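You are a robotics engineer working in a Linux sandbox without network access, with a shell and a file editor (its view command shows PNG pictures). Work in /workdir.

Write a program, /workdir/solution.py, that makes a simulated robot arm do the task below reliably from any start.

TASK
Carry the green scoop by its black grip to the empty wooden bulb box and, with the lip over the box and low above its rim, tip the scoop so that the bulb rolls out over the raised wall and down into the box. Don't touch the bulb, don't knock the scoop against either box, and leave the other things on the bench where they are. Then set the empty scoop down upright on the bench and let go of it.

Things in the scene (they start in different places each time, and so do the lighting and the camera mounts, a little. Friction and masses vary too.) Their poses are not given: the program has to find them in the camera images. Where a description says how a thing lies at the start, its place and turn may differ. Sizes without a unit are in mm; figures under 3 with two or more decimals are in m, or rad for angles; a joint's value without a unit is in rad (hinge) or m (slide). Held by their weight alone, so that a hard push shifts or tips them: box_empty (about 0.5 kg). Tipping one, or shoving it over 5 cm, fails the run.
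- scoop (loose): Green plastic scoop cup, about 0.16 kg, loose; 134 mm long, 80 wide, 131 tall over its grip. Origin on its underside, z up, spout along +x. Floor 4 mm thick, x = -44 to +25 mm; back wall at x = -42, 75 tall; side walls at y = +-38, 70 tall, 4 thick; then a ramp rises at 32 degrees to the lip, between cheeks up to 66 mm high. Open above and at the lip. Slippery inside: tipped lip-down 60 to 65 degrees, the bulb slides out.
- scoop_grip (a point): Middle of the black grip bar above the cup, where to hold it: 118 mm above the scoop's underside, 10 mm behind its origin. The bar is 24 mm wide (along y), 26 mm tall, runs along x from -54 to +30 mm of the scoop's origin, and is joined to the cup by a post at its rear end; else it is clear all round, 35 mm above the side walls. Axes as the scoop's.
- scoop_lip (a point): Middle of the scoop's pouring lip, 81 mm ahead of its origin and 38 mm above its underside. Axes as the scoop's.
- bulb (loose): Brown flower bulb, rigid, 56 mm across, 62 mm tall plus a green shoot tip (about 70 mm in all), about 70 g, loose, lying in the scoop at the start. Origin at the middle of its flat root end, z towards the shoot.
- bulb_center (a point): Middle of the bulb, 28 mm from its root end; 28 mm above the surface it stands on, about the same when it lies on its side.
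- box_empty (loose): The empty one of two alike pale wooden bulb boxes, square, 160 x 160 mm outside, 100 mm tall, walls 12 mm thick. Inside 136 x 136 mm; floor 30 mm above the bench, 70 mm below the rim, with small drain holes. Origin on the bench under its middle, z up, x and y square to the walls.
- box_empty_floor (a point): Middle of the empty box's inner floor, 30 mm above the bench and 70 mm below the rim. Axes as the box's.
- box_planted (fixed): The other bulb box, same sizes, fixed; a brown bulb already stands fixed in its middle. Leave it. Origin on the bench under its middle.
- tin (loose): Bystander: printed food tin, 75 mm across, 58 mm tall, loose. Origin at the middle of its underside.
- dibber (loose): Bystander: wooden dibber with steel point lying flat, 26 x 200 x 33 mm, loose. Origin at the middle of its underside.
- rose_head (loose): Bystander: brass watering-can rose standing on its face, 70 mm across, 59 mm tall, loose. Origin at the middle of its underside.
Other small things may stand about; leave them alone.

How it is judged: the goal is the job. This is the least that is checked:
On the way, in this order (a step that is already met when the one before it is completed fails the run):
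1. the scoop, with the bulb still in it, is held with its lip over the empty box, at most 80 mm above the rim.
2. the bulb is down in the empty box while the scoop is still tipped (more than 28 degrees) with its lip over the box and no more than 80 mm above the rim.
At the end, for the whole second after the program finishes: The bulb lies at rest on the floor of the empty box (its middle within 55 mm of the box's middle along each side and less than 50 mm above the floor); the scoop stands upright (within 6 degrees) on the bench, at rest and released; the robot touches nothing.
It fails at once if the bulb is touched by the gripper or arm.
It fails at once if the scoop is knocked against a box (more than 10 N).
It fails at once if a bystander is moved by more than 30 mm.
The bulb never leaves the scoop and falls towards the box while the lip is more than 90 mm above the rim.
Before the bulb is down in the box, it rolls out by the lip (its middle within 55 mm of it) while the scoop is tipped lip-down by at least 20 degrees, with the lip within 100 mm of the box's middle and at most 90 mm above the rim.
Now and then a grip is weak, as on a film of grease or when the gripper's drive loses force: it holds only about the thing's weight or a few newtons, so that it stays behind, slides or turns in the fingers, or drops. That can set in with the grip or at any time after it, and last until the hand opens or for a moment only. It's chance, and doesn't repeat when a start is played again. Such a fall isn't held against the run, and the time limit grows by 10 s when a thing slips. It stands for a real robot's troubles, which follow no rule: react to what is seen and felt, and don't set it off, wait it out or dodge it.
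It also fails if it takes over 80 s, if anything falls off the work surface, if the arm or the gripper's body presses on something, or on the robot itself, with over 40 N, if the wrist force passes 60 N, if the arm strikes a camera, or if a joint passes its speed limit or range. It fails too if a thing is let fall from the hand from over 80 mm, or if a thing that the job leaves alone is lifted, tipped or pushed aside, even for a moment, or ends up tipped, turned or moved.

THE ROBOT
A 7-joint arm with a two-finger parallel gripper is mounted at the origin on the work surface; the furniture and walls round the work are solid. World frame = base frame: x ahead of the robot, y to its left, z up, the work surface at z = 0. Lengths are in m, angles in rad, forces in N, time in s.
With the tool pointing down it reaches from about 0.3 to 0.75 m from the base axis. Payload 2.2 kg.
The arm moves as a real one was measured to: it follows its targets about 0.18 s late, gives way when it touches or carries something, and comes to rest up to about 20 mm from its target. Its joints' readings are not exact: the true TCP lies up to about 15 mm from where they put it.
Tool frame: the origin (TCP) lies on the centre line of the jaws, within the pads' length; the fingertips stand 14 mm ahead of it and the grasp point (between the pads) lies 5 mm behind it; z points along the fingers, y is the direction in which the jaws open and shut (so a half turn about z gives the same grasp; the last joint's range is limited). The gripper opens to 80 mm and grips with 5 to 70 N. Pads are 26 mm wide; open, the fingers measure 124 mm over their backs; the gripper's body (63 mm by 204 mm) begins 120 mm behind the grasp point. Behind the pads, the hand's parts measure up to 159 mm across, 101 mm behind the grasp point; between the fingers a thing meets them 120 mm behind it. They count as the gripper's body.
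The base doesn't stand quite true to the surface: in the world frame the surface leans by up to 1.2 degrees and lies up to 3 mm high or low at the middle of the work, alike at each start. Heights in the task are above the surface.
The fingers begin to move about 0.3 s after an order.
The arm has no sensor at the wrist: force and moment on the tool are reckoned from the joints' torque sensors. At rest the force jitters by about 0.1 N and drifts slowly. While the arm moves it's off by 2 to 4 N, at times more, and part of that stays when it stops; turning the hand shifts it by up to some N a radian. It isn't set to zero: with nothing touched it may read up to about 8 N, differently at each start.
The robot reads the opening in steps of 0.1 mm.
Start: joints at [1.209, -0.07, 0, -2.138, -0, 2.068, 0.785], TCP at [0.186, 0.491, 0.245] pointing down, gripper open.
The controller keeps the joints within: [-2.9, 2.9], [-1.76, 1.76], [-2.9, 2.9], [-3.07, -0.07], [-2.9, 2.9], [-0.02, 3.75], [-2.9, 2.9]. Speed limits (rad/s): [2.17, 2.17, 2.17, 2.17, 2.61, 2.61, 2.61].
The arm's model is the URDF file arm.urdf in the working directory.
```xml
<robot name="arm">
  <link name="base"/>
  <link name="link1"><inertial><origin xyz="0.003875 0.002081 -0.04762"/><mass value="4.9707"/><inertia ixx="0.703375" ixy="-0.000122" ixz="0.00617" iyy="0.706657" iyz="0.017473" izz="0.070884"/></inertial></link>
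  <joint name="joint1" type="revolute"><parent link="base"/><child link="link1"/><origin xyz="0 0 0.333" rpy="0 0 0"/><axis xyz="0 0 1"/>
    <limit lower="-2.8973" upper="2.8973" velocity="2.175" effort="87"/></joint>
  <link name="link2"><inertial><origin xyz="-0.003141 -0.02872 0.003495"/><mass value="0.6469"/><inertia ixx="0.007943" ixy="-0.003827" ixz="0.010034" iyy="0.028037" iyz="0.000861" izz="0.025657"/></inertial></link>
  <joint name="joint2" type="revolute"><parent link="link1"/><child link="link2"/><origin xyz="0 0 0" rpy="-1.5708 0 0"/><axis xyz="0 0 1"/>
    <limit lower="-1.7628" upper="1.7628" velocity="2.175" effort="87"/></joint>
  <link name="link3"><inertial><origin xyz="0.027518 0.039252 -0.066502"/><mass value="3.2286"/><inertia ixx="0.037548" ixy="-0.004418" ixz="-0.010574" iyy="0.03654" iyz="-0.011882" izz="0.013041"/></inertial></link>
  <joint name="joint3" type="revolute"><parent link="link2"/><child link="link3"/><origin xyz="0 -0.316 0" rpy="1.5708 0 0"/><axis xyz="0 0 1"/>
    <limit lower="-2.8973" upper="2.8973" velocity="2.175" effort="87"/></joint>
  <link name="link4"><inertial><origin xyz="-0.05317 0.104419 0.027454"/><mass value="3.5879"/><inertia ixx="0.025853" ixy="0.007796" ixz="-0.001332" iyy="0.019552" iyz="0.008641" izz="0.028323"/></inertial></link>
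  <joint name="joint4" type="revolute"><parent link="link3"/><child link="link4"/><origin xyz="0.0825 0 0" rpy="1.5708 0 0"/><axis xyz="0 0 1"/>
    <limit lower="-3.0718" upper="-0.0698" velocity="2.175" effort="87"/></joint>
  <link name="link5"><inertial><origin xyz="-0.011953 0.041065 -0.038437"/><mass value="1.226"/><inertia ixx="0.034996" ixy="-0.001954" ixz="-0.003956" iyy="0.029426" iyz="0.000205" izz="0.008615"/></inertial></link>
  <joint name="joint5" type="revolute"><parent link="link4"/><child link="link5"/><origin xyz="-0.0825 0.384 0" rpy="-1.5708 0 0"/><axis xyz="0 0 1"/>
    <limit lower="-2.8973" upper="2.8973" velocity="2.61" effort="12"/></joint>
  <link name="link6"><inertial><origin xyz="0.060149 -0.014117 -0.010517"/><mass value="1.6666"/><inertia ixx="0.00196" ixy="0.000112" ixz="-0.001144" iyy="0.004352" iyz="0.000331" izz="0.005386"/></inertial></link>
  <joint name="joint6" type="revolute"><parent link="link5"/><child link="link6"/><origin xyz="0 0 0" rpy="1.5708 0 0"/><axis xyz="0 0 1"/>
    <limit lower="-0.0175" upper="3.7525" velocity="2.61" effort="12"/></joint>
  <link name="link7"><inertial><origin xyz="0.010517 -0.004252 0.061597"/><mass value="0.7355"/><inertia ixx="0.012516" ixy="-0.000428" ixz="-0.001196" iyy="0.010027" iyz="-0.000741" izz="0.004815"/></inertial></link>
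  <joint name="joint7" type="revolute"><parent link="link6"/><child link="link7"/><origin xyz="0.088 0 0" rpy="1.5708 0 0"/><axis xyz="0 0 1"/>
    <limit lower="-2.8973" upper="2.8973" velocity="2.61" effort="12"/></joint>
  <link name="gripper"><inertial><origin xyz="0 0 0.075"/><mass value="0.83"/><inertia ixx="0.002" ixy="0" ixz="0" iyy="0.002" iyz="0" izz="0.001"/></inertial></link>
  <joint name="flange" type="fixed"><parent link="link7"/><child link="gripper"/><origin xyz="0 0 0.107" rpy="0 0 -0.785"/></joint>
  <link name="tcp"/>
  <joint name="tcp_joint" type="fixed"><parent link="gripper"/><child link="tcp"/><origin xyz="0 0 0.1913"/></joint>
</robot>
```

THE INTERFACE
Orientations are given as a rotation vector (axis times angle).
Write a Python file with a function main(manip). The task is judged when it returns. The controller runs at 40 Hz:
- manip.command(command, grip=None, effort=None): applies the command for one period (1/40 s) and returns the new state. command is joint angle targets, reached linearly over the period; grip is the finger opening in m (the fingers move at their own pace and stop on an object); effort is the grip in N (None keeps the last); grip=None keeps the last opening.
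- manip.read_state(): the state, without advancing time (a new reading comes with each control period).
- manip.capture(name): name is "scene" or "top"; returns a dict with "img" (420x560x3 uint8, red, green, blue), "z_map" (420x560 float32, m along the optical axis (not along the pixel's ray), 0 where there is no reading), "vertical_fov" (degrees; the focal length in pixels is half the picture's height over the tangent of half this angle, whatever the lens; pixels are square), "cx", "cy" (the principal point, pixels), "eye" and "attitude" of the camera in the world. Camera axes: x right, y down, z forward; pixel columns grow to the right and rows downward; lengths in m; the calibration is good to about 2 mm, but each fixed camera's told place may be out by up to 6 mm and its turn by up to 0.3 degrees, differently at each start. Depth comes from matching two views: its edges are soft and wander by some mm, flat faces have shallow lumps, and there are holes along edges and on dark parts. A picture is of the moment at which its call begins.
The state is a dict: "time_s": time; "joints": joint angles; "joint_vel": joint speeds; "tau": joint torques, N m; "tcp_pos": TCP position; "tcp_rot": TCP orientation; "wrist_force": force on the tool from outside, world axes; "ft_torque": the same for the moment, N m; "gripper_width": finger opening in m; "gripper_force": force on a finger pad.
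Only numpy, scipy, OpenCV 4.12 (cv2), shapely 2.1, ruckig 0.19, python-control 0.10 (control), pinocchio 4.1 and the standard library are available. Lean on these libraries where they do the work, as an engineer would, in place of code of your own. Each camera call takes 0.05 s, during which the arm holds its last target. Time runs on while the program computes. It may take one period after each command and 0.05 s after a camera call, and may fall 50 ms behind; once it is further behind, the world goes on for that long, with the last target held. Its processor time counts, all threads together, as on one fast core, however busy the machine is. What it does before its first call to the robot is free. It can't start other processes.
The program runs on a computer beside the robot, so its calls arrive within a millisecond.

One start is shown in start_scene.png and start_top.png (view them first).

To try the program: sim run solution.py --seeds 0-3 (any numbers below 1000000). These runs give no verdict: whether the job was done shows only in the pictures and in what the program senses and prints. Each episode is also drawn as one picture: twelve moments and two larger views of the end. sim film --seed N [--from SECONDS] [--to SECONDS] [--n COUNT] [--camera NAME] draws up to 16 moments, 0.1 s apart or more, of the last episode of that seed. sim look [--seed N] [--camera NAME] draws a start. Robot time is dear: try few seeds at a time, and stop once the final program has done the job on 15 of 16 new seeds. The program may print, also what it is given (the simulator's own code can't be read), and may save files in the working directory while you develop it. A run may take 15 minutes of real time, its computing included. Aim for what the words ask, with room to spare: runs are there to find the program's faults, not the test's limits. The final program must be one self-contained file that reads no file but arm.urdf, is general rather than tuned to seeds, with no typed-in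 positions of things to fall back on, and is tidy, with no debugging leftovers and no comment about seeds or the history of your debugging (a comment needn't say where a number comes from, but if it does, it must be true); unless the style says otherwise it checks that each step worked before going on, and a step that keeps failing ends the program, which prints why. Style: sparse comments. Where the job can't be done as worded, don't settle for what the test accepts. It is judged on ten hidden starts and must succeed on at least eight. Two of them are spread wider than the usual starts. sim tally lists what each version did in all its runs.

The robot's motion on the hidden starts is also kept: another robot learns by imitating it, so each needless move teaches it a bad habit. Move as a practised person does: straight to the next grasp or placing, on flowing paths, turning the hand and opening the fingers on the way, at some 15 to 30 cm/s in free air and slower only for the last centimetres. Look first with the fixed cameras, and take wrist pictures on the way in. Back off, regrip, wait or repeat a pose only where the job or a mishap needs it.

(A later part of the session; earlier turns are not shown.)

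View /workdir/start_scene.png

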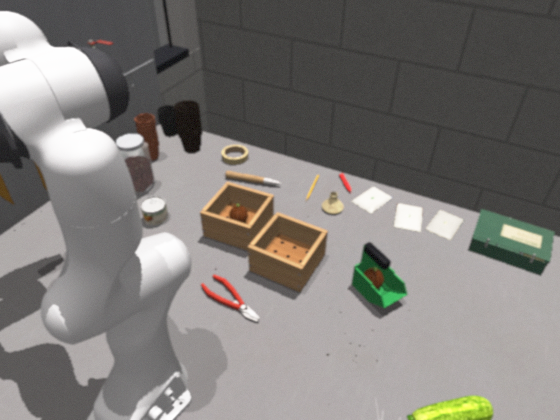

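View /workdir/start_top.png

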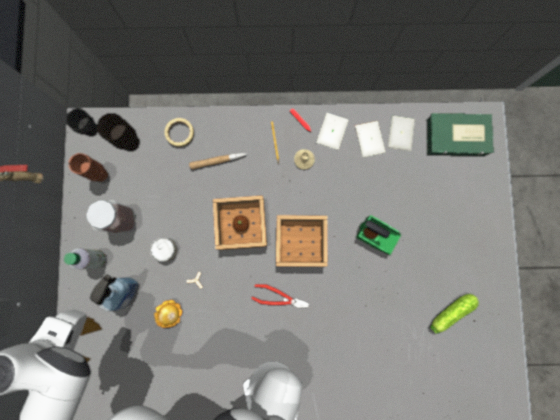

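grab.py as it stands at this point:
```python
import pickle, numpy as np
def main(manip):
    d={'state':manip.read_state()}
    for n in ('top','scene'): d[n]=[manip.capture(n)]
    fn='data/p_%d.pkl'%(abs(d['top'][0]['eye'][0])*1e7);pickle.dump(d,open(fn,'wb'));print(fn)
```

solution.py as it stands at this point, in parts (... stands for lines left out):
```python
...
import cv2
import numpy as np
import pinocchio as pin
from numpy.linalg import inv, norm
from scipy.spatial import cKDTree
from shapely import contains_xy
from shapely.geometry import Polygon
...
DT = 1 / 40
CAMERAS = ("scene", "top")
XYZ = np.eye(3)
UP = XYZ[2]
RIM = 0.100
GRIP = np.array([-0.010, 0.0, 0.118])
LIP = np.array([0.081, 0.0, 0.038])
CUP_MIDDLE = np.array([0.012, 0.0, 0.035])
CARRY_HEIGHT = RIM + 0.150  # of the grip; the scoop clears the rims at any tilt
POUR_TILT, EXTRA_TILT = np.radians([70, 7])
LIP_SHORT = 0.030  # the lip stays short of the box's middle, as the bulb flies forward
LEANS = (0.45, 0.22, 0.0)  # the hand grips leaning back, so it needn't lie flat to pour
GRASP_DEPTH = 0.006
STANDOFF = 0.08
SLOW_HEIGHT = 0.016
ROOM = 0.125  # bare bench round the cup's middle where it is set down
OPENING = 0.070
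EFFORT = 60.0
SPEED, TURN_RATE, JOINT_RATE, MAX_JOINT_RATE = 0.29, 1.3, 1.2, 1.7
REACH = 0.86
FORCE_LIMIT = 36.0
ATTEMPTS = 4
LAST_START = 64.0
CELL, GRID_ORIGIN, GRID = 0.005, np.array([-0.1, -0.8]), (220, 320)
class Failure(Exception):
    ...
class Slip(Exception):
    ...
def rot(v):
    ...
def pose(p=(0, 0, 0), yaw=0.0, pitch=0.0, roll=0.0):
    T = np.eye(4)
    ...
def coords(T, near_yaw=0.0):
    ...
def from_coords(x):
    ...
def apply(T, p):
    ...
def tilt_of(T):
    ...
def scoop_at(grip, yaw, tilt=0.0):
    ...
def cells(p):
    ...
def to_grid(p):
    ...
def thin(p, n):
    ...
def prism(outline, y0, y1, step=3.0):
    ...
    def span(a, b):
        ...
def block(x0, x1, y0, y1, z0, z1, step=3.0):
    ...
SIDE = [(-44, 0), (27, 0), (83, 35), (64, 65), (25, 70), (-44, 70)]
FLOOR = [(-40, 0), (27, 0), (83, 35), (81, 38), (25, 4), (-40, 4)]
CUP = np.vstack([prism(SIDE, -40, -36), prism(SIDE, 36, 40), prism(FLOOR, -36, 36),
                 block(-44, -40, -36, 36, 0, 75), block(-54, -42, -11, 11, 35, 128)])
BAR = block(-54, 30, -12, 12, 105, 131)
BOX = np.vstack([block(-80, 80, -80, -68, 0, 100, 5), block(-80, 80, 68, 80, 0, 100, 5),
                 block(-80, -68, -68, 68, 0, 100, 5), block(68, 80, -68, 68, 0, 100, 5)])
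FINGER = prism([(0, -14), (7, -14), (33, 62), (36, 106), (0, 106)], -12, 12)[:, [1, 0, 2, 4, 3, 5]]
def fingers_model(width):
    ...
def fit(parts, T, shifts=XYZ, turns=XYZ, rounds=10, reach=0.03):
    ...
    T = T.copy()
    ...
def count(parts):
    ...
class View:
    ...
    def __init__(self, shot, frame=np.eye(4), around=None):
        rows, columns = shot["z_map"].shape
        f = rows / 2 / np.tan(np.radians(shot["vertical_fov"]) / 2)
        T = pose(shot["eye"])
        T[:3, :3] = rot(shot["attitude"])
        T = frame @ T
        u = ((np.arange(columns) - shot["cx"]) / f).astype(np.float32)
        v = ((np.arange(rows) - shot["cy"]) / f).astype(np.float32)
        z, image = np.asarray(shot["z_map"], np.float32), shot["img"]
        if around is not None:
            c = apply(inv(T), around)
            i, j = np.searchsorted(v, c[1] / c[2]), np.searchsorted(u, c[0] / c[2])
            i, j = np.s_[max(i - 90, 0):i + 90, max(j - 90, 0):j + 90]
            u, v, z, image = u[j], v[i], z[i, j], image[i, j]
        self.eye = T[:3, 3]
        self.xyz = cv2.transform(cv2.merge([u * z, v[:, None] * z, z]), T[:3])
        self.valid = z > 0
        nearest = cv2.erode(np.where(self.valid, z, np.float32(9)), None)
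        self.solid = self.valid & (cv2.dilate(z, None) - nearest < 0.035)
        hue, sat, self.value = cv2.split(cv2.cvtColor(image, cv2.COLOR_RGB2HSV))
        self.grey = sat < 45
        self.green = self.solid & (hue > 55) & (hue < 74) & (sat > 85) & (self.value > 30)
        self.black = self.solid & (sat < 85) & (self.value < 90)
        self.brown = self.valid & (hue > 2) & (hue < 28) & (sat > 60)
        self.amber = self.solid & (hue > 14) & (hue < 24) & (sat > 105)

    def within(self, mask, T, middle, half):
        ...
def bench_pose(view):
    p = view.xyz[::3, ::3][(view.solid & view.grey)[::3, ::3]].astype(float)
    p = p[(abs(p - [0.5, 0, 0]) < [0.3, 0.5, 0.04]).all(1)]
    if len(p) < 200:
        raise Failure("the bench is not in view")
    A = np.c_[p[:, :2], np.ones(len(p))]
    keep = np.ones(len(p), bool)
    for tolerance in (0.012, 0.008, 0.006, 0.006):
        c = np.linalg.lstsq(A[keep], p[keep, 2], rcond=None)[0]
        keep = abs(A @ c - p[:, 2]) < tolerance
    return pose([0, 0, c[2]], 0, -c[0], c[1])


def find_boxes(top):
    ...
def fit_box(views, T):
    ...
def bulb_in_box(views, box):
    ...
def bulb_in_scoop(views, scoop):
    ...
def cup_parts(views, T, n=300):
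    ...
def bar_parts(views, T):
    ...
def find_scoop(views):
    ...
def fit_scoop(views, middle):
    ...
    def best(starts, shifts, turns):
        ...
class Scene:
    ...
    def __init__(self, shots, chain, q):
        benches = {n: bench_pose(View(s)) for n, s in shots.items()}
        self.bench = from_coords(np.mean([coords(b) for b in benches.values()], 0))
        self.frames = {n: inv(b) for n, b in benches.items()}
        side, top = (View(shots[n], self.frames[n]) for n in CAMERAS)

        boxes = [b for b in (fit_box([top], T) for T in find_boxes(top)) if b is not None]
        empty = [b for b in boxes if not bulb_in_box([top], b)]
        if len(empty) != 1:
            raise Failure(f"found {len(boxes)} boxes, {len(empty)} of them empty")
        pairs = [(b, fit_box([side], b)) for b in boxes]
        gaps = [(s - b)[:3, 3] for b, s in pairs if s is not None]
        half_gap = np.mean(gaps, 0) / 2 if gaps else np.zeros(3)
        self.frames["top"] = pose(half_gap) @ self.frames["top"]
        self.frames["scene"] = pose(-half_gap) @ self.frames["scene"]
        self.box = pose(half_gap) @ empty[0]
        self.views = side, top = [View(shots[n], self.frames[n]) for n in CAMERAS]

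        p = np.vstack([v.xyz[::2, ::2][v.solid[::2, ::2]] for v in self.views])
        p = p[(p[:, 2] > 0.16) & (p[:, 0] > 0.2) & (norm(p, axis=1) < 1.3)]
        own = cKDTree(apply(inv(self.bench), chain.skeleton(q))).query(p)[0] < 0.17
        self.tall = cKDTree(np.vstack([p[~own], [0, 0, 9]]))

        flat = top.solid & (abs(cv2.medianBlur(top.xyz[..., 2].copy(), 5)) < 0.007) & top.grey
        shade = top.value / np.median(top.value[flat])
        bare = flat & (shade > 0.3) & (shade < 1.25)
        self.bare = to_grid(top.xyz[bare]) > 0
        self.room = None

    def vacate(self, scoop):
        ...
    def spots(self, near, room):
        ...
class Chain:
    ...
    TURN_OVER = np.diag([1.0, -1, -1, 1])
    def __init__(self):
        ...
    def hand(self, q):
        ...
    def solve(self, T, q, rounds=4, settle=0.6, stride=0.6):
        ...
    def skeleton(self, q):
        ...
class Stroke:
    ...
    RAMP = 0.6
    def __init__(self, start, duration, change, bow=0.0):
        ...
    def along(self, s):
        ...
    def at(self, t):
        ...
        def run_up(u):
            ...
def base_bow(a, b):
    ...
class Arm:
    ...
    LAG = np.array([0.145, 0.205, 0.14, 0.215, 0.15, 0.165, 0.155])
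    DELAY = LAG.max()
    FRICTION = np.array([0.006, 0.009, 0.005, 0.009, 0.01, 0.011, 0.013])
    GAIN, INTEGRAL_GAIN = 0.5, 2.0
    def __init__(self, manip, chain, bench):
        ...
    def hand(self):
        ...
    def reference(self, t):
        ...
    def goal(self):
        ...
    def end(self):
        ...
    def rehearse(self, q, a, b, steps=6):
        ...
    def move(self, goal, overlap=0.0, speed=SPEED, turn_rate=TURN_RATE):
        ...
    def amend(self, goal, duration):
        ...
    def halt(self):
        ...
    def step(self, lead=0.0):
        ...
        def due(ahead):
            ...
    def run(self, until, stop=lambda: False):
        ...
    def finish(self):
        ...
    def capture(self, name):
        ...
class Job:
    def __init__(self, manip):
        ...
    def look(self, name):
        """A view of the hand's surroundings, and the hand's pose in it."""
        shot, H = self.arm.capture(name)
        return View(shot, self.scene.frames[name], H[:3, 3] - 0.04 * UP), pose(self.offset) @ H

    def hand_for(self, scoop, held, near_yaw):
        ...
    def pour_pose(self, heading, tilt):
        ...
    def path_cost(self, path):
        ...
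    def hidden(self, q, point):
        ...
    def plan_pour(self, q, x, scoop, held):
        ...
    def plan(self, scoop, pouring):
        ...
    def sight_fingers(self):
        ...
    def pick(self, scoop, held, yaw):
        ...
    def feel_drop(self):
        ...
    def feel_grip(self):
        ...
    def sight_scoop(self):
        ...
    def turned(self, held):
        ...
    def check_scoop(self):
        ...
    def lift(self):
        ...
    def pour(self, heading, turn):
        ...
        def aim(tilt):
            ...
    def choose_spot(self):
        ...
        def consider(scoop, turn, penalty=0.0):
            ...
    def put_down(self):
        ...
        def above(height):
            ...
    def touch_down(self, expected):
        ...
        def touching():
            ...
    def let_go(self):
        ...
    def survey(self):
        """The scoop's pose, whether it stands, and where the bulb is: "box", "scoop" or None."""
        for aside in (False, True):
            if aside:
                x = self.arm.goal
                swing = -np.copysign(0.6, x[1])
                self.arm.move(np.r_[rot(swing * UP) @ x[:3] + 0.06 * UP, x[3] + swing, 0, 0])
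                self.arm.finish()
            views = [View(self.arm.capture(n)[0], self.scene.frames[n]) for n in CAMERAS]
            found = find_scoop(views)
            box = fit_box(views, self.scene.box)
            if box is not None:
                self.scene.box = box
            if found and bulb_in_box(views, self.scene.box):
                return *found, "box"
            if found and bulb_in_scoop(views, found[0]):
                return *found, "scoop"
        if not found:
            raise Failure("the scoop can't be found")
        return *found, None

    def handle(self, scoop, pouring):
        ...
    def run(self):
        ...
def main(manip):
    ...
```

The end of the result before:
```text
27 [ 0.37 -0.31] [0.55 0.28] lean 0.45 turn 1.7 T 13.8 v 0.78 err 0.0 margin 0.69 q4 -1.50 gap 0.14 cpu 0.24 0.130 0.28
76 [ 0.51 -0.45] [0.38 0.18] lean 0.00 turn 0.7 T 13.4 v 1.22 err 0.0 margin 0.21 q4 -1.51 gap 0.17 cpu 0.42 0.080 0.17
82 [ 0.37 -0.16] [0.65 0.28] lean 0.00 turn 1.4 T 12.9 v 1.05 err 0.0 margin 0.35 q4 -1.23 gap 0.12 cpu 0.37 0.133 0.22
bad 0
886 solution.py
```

```bash
cd /workdir; sed -n '1,/^class Job/p' solution.py | grep -nE "^(def|class) |^    def |^[A-Z_, ]+ =|#" | head -120; sim run solution.py --seeds 5000-5007
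```

```text
16:DT = 1 / 40
17:CAMERAS = ("scene", "top")
18:XYZ = np.eye(3)
19:UP = XYZ[2]
21:RIM = 0.100
22:GRIP = np.array([-0.010, 0.0, 0.118])
23:LIP = np.array([0.081, 0.0, 0.038])
24:CUP_MIDDLE = np.array([0.012, 0.0, 0.035])
26:CARRY_HEIGHT = RIM + 0.150  # of the grip; the scoop clears the rims at any tilt
27:POUR_TILT, EXTRA_TILT = np.radians([70, 7])
28:LIP_SHORT = 0.030  # the lip stays short of the box's middle, as the bulb flies forward
29:LEANS = (0.45, 0.22, 0.0)  # the hand grips leaning back, so it needn't lie flat to pour
30:GRASP_DEPTH = 0.006
31:STANDOFF = 0.08
32:SLOW_HEIGHT = 0.016
33:ROOM = 0.125  # bare bench round the cup's middle where it is set down
34:OPENING = 0.070
35:EFFORT = 60.0
36:SPEED, TURN_RATE, JOINT_RATE, MAX_JOINT_RATE = 0.29, 1.3, 1.2, 1.7
37:REACH = 0.86
38:FORCE_LIMIT = 36.0
39:ATTEMPTS = 4
40:LAST_START = 64.0
42:CELL, GRID_ORIGIN, GRID = 0.005, np.array([-0.1, -0.8]), (220, 320)
45:class Failure(Exception):
49:class Slip(Exception):
53:# ---------------------------------------------------------------- geometry
55:def rot(v):
59:def pose(p=(0, 0, 0), yaw=0.0, pitch=0.0, roll=0.0):
60:    T = np.eye(4)
66:def coords(T, near_yaw=0.0):
72:def from_coords(x):
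76:def apply(T, p):
80:def tilt_of(T):
84:def scoop_at(grip, yaw, tilt=0.0):
88:def cells(p):
92:def to_grid(p):
98:def thin(p, n):
102:# ---------------------------------------------------------------- shapes
104:def prism(outline, y0, y1, step=3.0):
106:    def span(a, b):
122:def block(x0, x1, y0, y1, z0, z1, step=3.0):
126:SIDE = [(-44, 0), (27, 0), (83, 35), (64, 65), (25, 70), (-44, 70)]
127:FLOOR = [(-40, 0), (27, 0), (83, 35), (81, 38), (25, 4), (-40, 4)]
128:CUP = np.vstack([prism(SIDE, -40, -36), prism(SIDE, 36, 40), prism(FLOOR, -36, 36),
130:BAR = block(-54, 30, -12, 12, 105, 131)
131:BOX = np.vstack([block(-80, 80, -80, -68, 0, 100, 5), block(-80, 80, 68, 80, 0, 100, 5),
133:FINGER = prism([(0, -14), (7, -14), (33, 62), (36, 106), (0, 106)], -12, 12)[:, [1, 0, 2, 4, 3, 5]]
136:def fingers_model(width):
141:def fit(parts, T, shifts=XYZ, turns=XYZ, rounds=10, reach=0.03):
146:    T = T.copy()
165:        J = np.c_[n @ shifts.T, np.cross(foot - mid, n) @ turns.T]
168:        R = rot(x[len(shifts):] @ turns)
174:def count(parts):
178:# ---------------------------------------------------------------- seeing
180:class View:
183:    def __init__(self, shot, frame=np.eye(4), around=None):
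186:        T = pose(shot["eye"])
188:        T = frame @ T
209:    def within(self, mask, T, middle, half):
214:def bench_pose(view):
219:    A = np.c_[p[:, :2], np.ones(len(p))]
227:def find_boxes(top):
246:def fit_box(views, T):
254:def bulb_in_box(views, box):
258:def bulb_in_scoop(views, scoop):
262:def cup_parts(views, T, n=300):
266:def bar_parts(views, T):
270:def find_scoop(views):
285:def fit_scoop(views, middle):
289:    def best(starts, shifts, turns):
302:class Scene:
305:    def __init__(self, shots, chain, q):
334:    def vacate(self, scoop):
343:    def spots(self, near, room):
350:# ---------------------------------------------------------------- moving
352:class Chain:
355:    TURN_OVER = np.diag([1.0, -1, -1, 1])
357:    def __init__(self):
362:        self.high[3] = -0.55  # short of the stretched elbow's singularity
364:    def hand(self, q):
368:    def solve(self, T, q, rounds=4, settle=0.6, stride=0.6):
371:            H = self.hand(q)
372:            J = pin.computeFrameJacobian(self.model, self.data, q, self.tcp, pin.LOCAL_WORLD_ALIGNED)
380:    def skeleton(self, q):
382:        H = self.hand(q)
390:class Stroke:
393:    RAMP = 0.6
395:    def __init__(self, start, duration, change, bow=0.0):
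398:    def along(self, s):
401:    def at(self, t):
413:def base_bow(a, b):
422:class Arm:
425:    LAG = np.array([0.145, 0.205, 0.14, 0.215, 0.15, 0.165, 0.155])
426:    DELAY = LAG.max()
427:    FRICTION = np.array([0.006, 0.009, 0.005, 0.009, 0.01, 0.011, 0.013])
428:    GAIN, INTEGRAL_GAIN = 0.5, 2.0
430:    def __init__(self, manip, chain, bench):
443:    def hand(self):
446:    def reference(self, t):
450:    def goal(self):
454:    def end(self):
457:    def rehearse(self, q, a, b, steps=6):
462:            T = self.bench @ from_coords(a + stroke.along(k / steps))
468:    def move(self, goal, overlap=0.0, speed=SPEED, turn_rate=TURN_RATE):
482:    def amend(self, goal, duration):
488:    def halt(self):
494:    def step(self, lead=0.0):
498:        T = self.bench @ from_coords(self.reference(self.t + DT))
521:    def run(self, until, stop=lambda: False):
529:    def finish(self):
532:    def capture(self, name):
538:# ---------------------------------------------------------------- the job
540:class Job:
seed 5000: ran (16.46 s, 0.53 s of it while the program computed)
  peaks (forces smoothed over 0.04 s; joint_speed as a share of its limit): {'wrist_N': 5.77, 'joint_speed': 0.49}
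  printed:
    done: the bulb is in the box and the scoop stands on the bench
seed 5001: ran (29.07 s, 1.59 s of it while the program computed)
  peaks (forces smoothed over 0.04 s; joint_speed as a share of its limit): {'wrist_N': 6.08, 'joint_speed': 0.52}
  printed:
    slip at 6.7 s: the fingers have lost their force
    slip at 12.6 s: the fingers have lost their force
    done: the bulb is in the box and the scoop stands on the bench
seed 5002: ran (17.29 s, 0.39 s of it while the program computed)
  peaks (forces smoothed over 0.04 s; joint_speed as a share of its limit): {'wrist_N': 7.85, 'joint_speed': 0.48}
  printed:
    done: the bulb is in the box and the scoop stands on the bench
seed 5003: ran (28.85 s, 0.7 s of it while the program computed)
  peaks (forces smoothed over 0.04 s; joint_speed as a share of its limit): {'wrist_N': 6.37, 'joint_speed': 0.35}
  printed:
    slip at 9.2 s: the fingers have lost their force
    done: the bulb is in the box and the scoop stands on the bench
seed 5004: ran (16.69 s, 0.64 s of it while the program computed)
  peaks (forces smoothed over 0.04 s; joint_speed as a share of its limit): {'wrist_N': 5.08, 'joint_speed': 0.45}
  printed:
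    done: the bulb is in the box and the scoop stands on the bench
seed 5005: ran (21.85 s, 0.8 s of it while the program computed)
  peaks (forces smoothed over 0.04 s; joint_speed as a share of its limit): {'wrist_N': 8.72, 'joint_speed': 0.45}
  printed:
    slip at 5.7 s: the fingers have lost their force
    done: the bulb is in the box and the scoop stands on the bench
seed 5006: ran (19.0 s, 0.8 s of it while the program computed)
  peaks (forces smoothed over 0.04 s; joint_speed as a share of its limit): {'wrist_N': 5.03, 'joint_speed': 0.37}
  printed:
    done: the bulb is in the box and the scoop stands on the bench
seed 5007: ran (16.04 s, 0.52 s of it while the program computed)
  peaks (forces smoothed over 0.04 s; joint_speed as a share of its limit): {'wrist_N': 3.67, 'joint_speed': 0.45}
  printed:
    done: the bulb is in the box and the scoop stands on the bench
seed 5000 drawn, picture: /workdir/pics/film_85_5000.png
seed 5001 drawn, picture: /workdir/pics/film_85_5001.png
seed 5002 drawn, picture: /workdir/pics/film_85_5002.png
seed 5003 drawn, picture: /workdir/pics/film_85_5003.png
seed 5004 drawn, picture: /workdir/pics/film_85_5004.png
seed 5005 drawn, picture: /workdir/pics/film_85_5005.png
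seed 5006 drawn, picture: /workdir/pics/film_85_5006.png
seed 5007 drawn, picture: /workdir/pics/film_85_5007.png
8 run
```

```bash
cd /workdir; sim run solution.py --seeds 5008-5015 | grep -v drawn; python3 - <<'E'
import cv2,glob,numpy as np
ims=[]
for s in range(5000,5016):
    im=cv2.imread(glob.glob('pics/film_*_%d.png'%s)[0]);h=im.shape[0]
    t=np.hstack([im[h-450+110:h-450+340,130:480],im[h-450+110:h-450+340,780:1100]]);cv2.putText(t,str(s),(3,18),0,.6,(0,255,255),2);ims.append(t)
ims+=[0*t]*2
cv2.imwrite('v.png',np.vstack([np.hstack(ims[i*3:i*3+3]) for i in range(6)]))
E
sim film --seed 5003 --from 8.5 --to 16 --n 16 --camera scene
```

View /workdir/v.png

View /workdir/pics/part_4_5003.png

```text
seed 5008: ran (17.69 s, 0.84 s of it while the program computed)
  peaks (forces smoothed over 0.04 s; joint_speed as a share of its limit): {'wrist_N': 7.49, 'joint_speed': 0.46}
  printed:
    done: the bulb is in the box and the scoop stands on the bench
seed 5009: ran (17.53 s, 1.28 s of it while the program computed)
  peaks (forces smoothed over 0.04 s; joint_speed as a share of its limit): {'wrist_N': 5.27, 'joint_speed': 0.42}
  printed:
    done: the bulb is in the box and the scoop stands on the bench
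seed 5010: ran (17.23 s, 0.78 s of it while the program computed)
  peaks (forces smoothed over 0.04 s; joint_speed as a share of its limit): {'wrist_N': 5.64, 'joint_speed': 0.45}
  printed:
    done: the bulb is in the box and the scoop stands on the bench
seed 5011: ran (19.82 s, 0.57 s of it while the program computed)
  peaks (forces smoothed over 0.04 s; joint_speed as a share of its limit): {'wrist_N': 5.84, 'joint_speed': 0.44}
  printed:
    done: the bulb is in the box and the scoop stands on the bench
seed 5012: ran (23.56 s, 0.56 s of it while the program computed)
  peaks (forces smoothed over 0.04 s; joint_speed as a share of its limit): {'wrist_N': 4.3, 'joint_speed': 0.41}
  printed:
    slip at 6.2 s: the fingers have lost their force
    done: the bulb is in the box and the scoop stands on the bench
seed 5013: ran (16.68 s, 0.96 s of it while the program computed)
  peaks (forces smoothed over 0.04 s; joint_speed as a share of its limit): {'wrist_N': 4.45, 'joint_speed': 0.42}
  printed:
    done: the bulb is in the box and the scoop stands on the bench
seed 5014: ran (18.66 s, 0.71 s of it while the program computed)
  peaks (forces smoothed over 0.04 s; joint_speed as a share of its limit): {'wrist_N': 4.98, 'joint_speed': 0.35}
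  printed:
    done: the bulb is in the box and the scoop stands on the bench
seed 5015: ran (17.29 s, 0.52 s of it while the program computed)
  peaks (forces smoothed over 0.04 s; joint_speed as a share of its limit): {'wrist_N': 5.1, 'joint_speed': 0.48}
  printed:
    done: the bulb is in the box and the scoop stands on the bench
8 run
picture: /workdir/pics/part_4_5003.png
```

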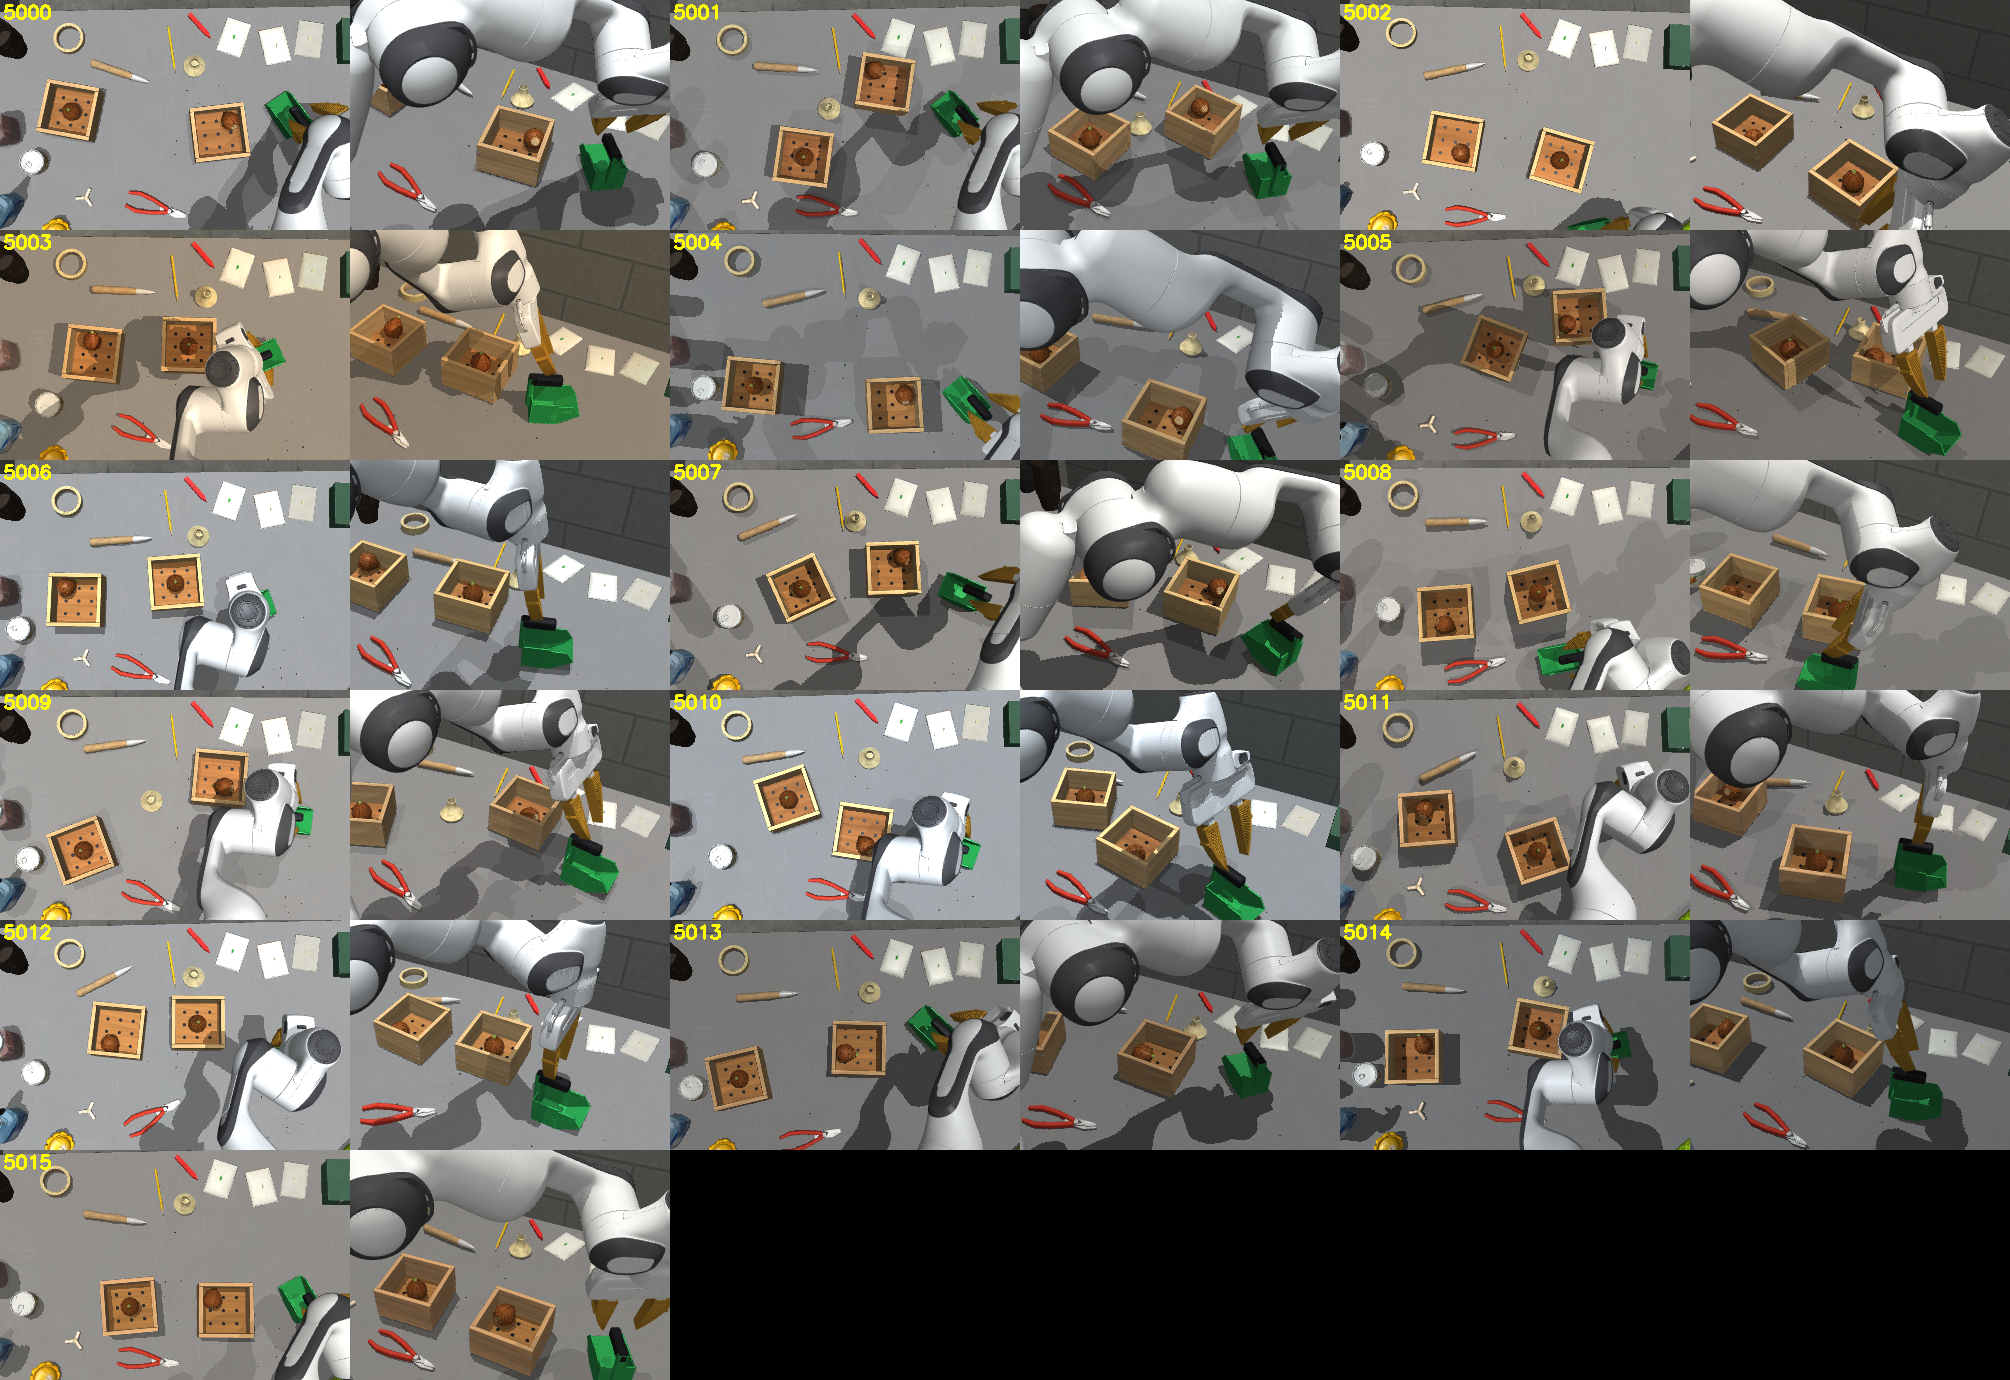

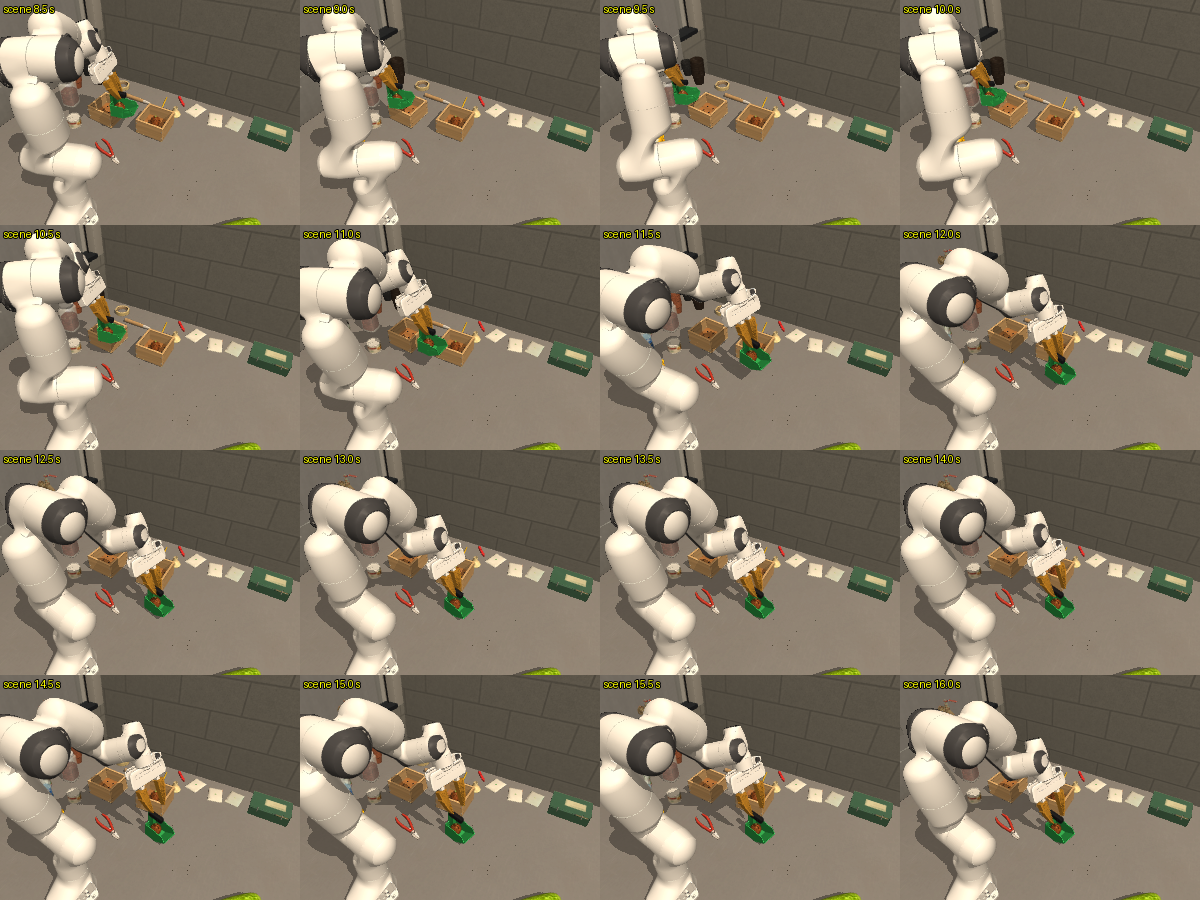

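```bash
cd /workdir; f=$(sim run grab.py --seeds 5003-5003 | grep -o "data/p_.*pkl"); cp $f data/warm.pkl; python3 - <<'E'
exec(open('off.py').read().split('ims=[]')[0])
from solution import *
import glob
for f in ['data/warm.pkl']+sorted(glob.glob('data/p_*'))[:31:4]:
    d=pickle.load(open(f,'rb'));j=Job(M(d));V=j.scene.views;sc,_=find_scoop(V);j.scene.vacate(sc);o=[]
    for v,n in zip(V,CAMERAS):
        m=v.solid&(abs(v.xyz-[.5,0,0])<[.3,.5,.006]).all(2);im=d[n][0]['img']
        o+=[np.median(im[m],0),np.percentile(cv2.cvtColor(im,cv2.COLOR_RGB2HSV)[m][:,1],[50,90]),round(v.grey[m].mean(),2),count(cup_parts([v],sc,9999))]
    print(f,*o,len(j.scene.spots(sc[:3,3],ROOM)))
E
```

View /workdir/pics/film_85_5002.png

```text
data/warm.pkl [135. 125. 114.] [39. 43.] 0.97 1527 [160. 151. 138.] [34. 37.] 0.99 474 277
data/p_3718505.pkl [135. 132. 133.] [ 7. 11.] 0.99 1198 [159. 162. 162.] [5. 8.] 0.99 575 263
data/p_3824707.pkl [169. 163. 164.] [ 9. 12.] 0.99 1165 [153. 153. 150.] [5. 8.] 1.0 412 320
data/p_3859666.pkl [150. 147. 147.] [ 7. 10.] 0.99 1066 [157. 156. 154.] [ 6. 10.] 0.99 610 186
data/p_3879694.pkl [152. 149. 151.] [5. 9.] 0.99 1244 [169. 168. 164.] [ 8. 11.] 0.99 540 342
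data/p_3934145.pkl [179. 176. 179.] [4. 7.] 0.99 1170 [171. 172. 170.] [3. 6.] 0.99 628 235
data/p_3985196.pkl [159. 153. 154.] [10. 13.] 0.99 1484 [149. 148. 146.] [5. 9.] 0.99 670 177
data/p_4087476.pkl [151. 150. 153.] [5. 8.] 0.99 1226 [143. 146. 145.] [5. 9.] 1.0 529 438
data/p_4130290.pkl [114. 109. 105.] [21. 26.] 0.99 1036 [161. 159. 154.] [11. 14.] 0.99 582 261
```

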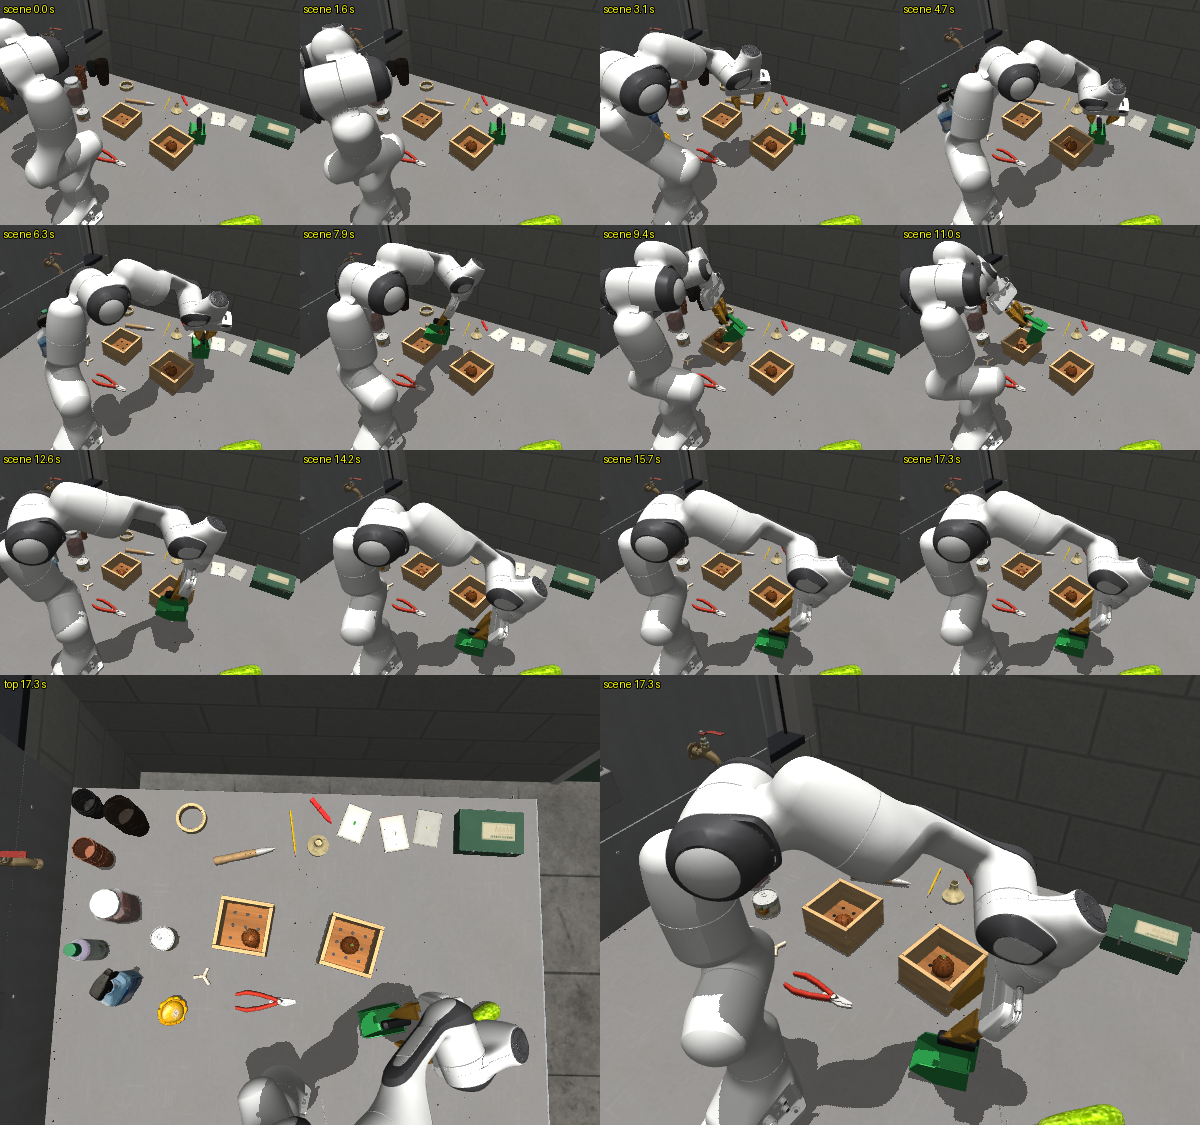

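```bash
cd /workdir; python3 - <<'E'
exec(open('ed.py').read())
rep("def __init__(self, shot, frame=np.eye(4), around=None):","def __init__(self, shot, frame=np.eye(4), balance=XYZ, around=None):")
rep("        hue, sat, self.value = cv2.split(cv2.cvtColor(image, cv2.COLOR_RGB2HSV))","        self.image = cv2.transform(image, balance)\n        hue, sat, self.value = cv2.split(cv2.cvtColor(self.image, cv2.COLOR_RGB2HSV))")
between("def bench_pose(view):","    if len(p) < 200:",'''def find_bench(view):
    """The bench's pose, and the white balance that makes it grey."""
    low = (view.solid & (abs(view.xyz - [0.5, 0, 0]) < [0.3, 0.5, 0.04]).all(2))[::3, ::3]
    p = view.xyz[::3, ::3][low].astype(float)
''')
rep("    return pose([0, 0, c[2]], 0, -c[0], c[1])","    colour = np.median(view.image[::3, ::3][low][keep], axis=0)\n    return pose([0, 0, c[2]], 0, -c[0], c[1]), np.diag(colour.mean() / colour)")
rep("for tolerance in (0.012, 0.008, 0.006, 0.006):","for tolerance in (0.012, 0.008, 0.006, 0.006, 0.006):")
rep("        benches = {n: bench_pose(View(s)) for n, s in shots.items()}\n","        benches, self.balances = {}, {}\n        for n in CAMERAS:\n            benches[n], self.balances[n] = find_bench(View(shots[n]))\n")
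rep("(View(shots[n], self.frames[n]) for n in CAMERAS)","(self.view(n, shots[n]) for n in CAMERAS)")
rep("[View(shots[n], self.frames[n]) for n in CAMERAS]","[self.view(n, shots[n]) for n in CAMERAS]")
rep("    def vacate(self","    def view(self, name, shot, around=None):\n        return View(shot, self.frames[name], self.balances[name], around)\n\n    def vacate(self")
rep("View(shot, self.scene.frames[name], H[:3, 3] - 0.04 * UP)","self.scene.view(name, shot, H[:3, 3] - 0.04 * UP)")
rep("View(self.arm.capture(n)[0], self.scene.frames[n])","self.scene.view(n, self.arm.capture(n)[0])")
rep("(hue > 55) & (hue < 74)","(hue > 55) & (hue < 76)")
rep("ATTEMPTS = 4","ATTEMPTS = 6")
save()
E
cp solution.py /tmp/s.py; cat > off5.py <<'E'
exec(open('off.py').read().split('ims=[]')[0])
from solution import *
import glob,copy
R=[]
for f in ['data/warm.pkl']+sorted(glob.glob('data/p_*'))+sorted(glob.glob('data/s*.pkl')):
    d0=pickle.load(open(f,'rb'));ref=None
    for g in ([1,1,1],[1.12,.97,.78],[.85,.97,1.15],[.6,.6,.6]):
        d=copy.deepcopy(d0)
        for n in CAMERAS: d[n][0]['img']=np.uint8(np.clip(d[n][0]['img']*np.array(g),0,255))
        try: j=Job(M(d));V=j.scene.views;sc,st=find_scoop(V);j.scene.vacate(sc)
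        except Exception as e: print(f,g,repr(e));continue
        x=np.r_[sc[:2,3],j.scene.box[:2,3],sc[:2,0]];ref=x if ref is None else ref
        nb=max(len(V[1].within(V[1].brown&V[1].solid,b,[0,0,.072],[.048,.048,.02])) for b in find_boxes(V[1]))
        R.append([st,bulb_in_scoop(V,sc),abs(x-ref)[:4].max()*1e3,np.degrees(abs(x-ref)[4:].max()),*[count(cup_parts([v],sc,9999)) for v in V],nb,len(j.scene.spots(sc[:3,3],ROOM)),np.degrees(tilt_of(j.scene.bench))])
R=np.array(R,float);print(len(R),R.min(0),R.max(0),sep='\n')
E
OMP_NUM_THREADS=1 OPENBLAS_NUM_THREADS=1 python3 off5.py
```

```text
176
[  1.     1.     0.     0.   687.   406.   157.   141.     0.33]
[   1.      1.      1.86    1.04 1621.    672.    221.    612.      0.74]
```

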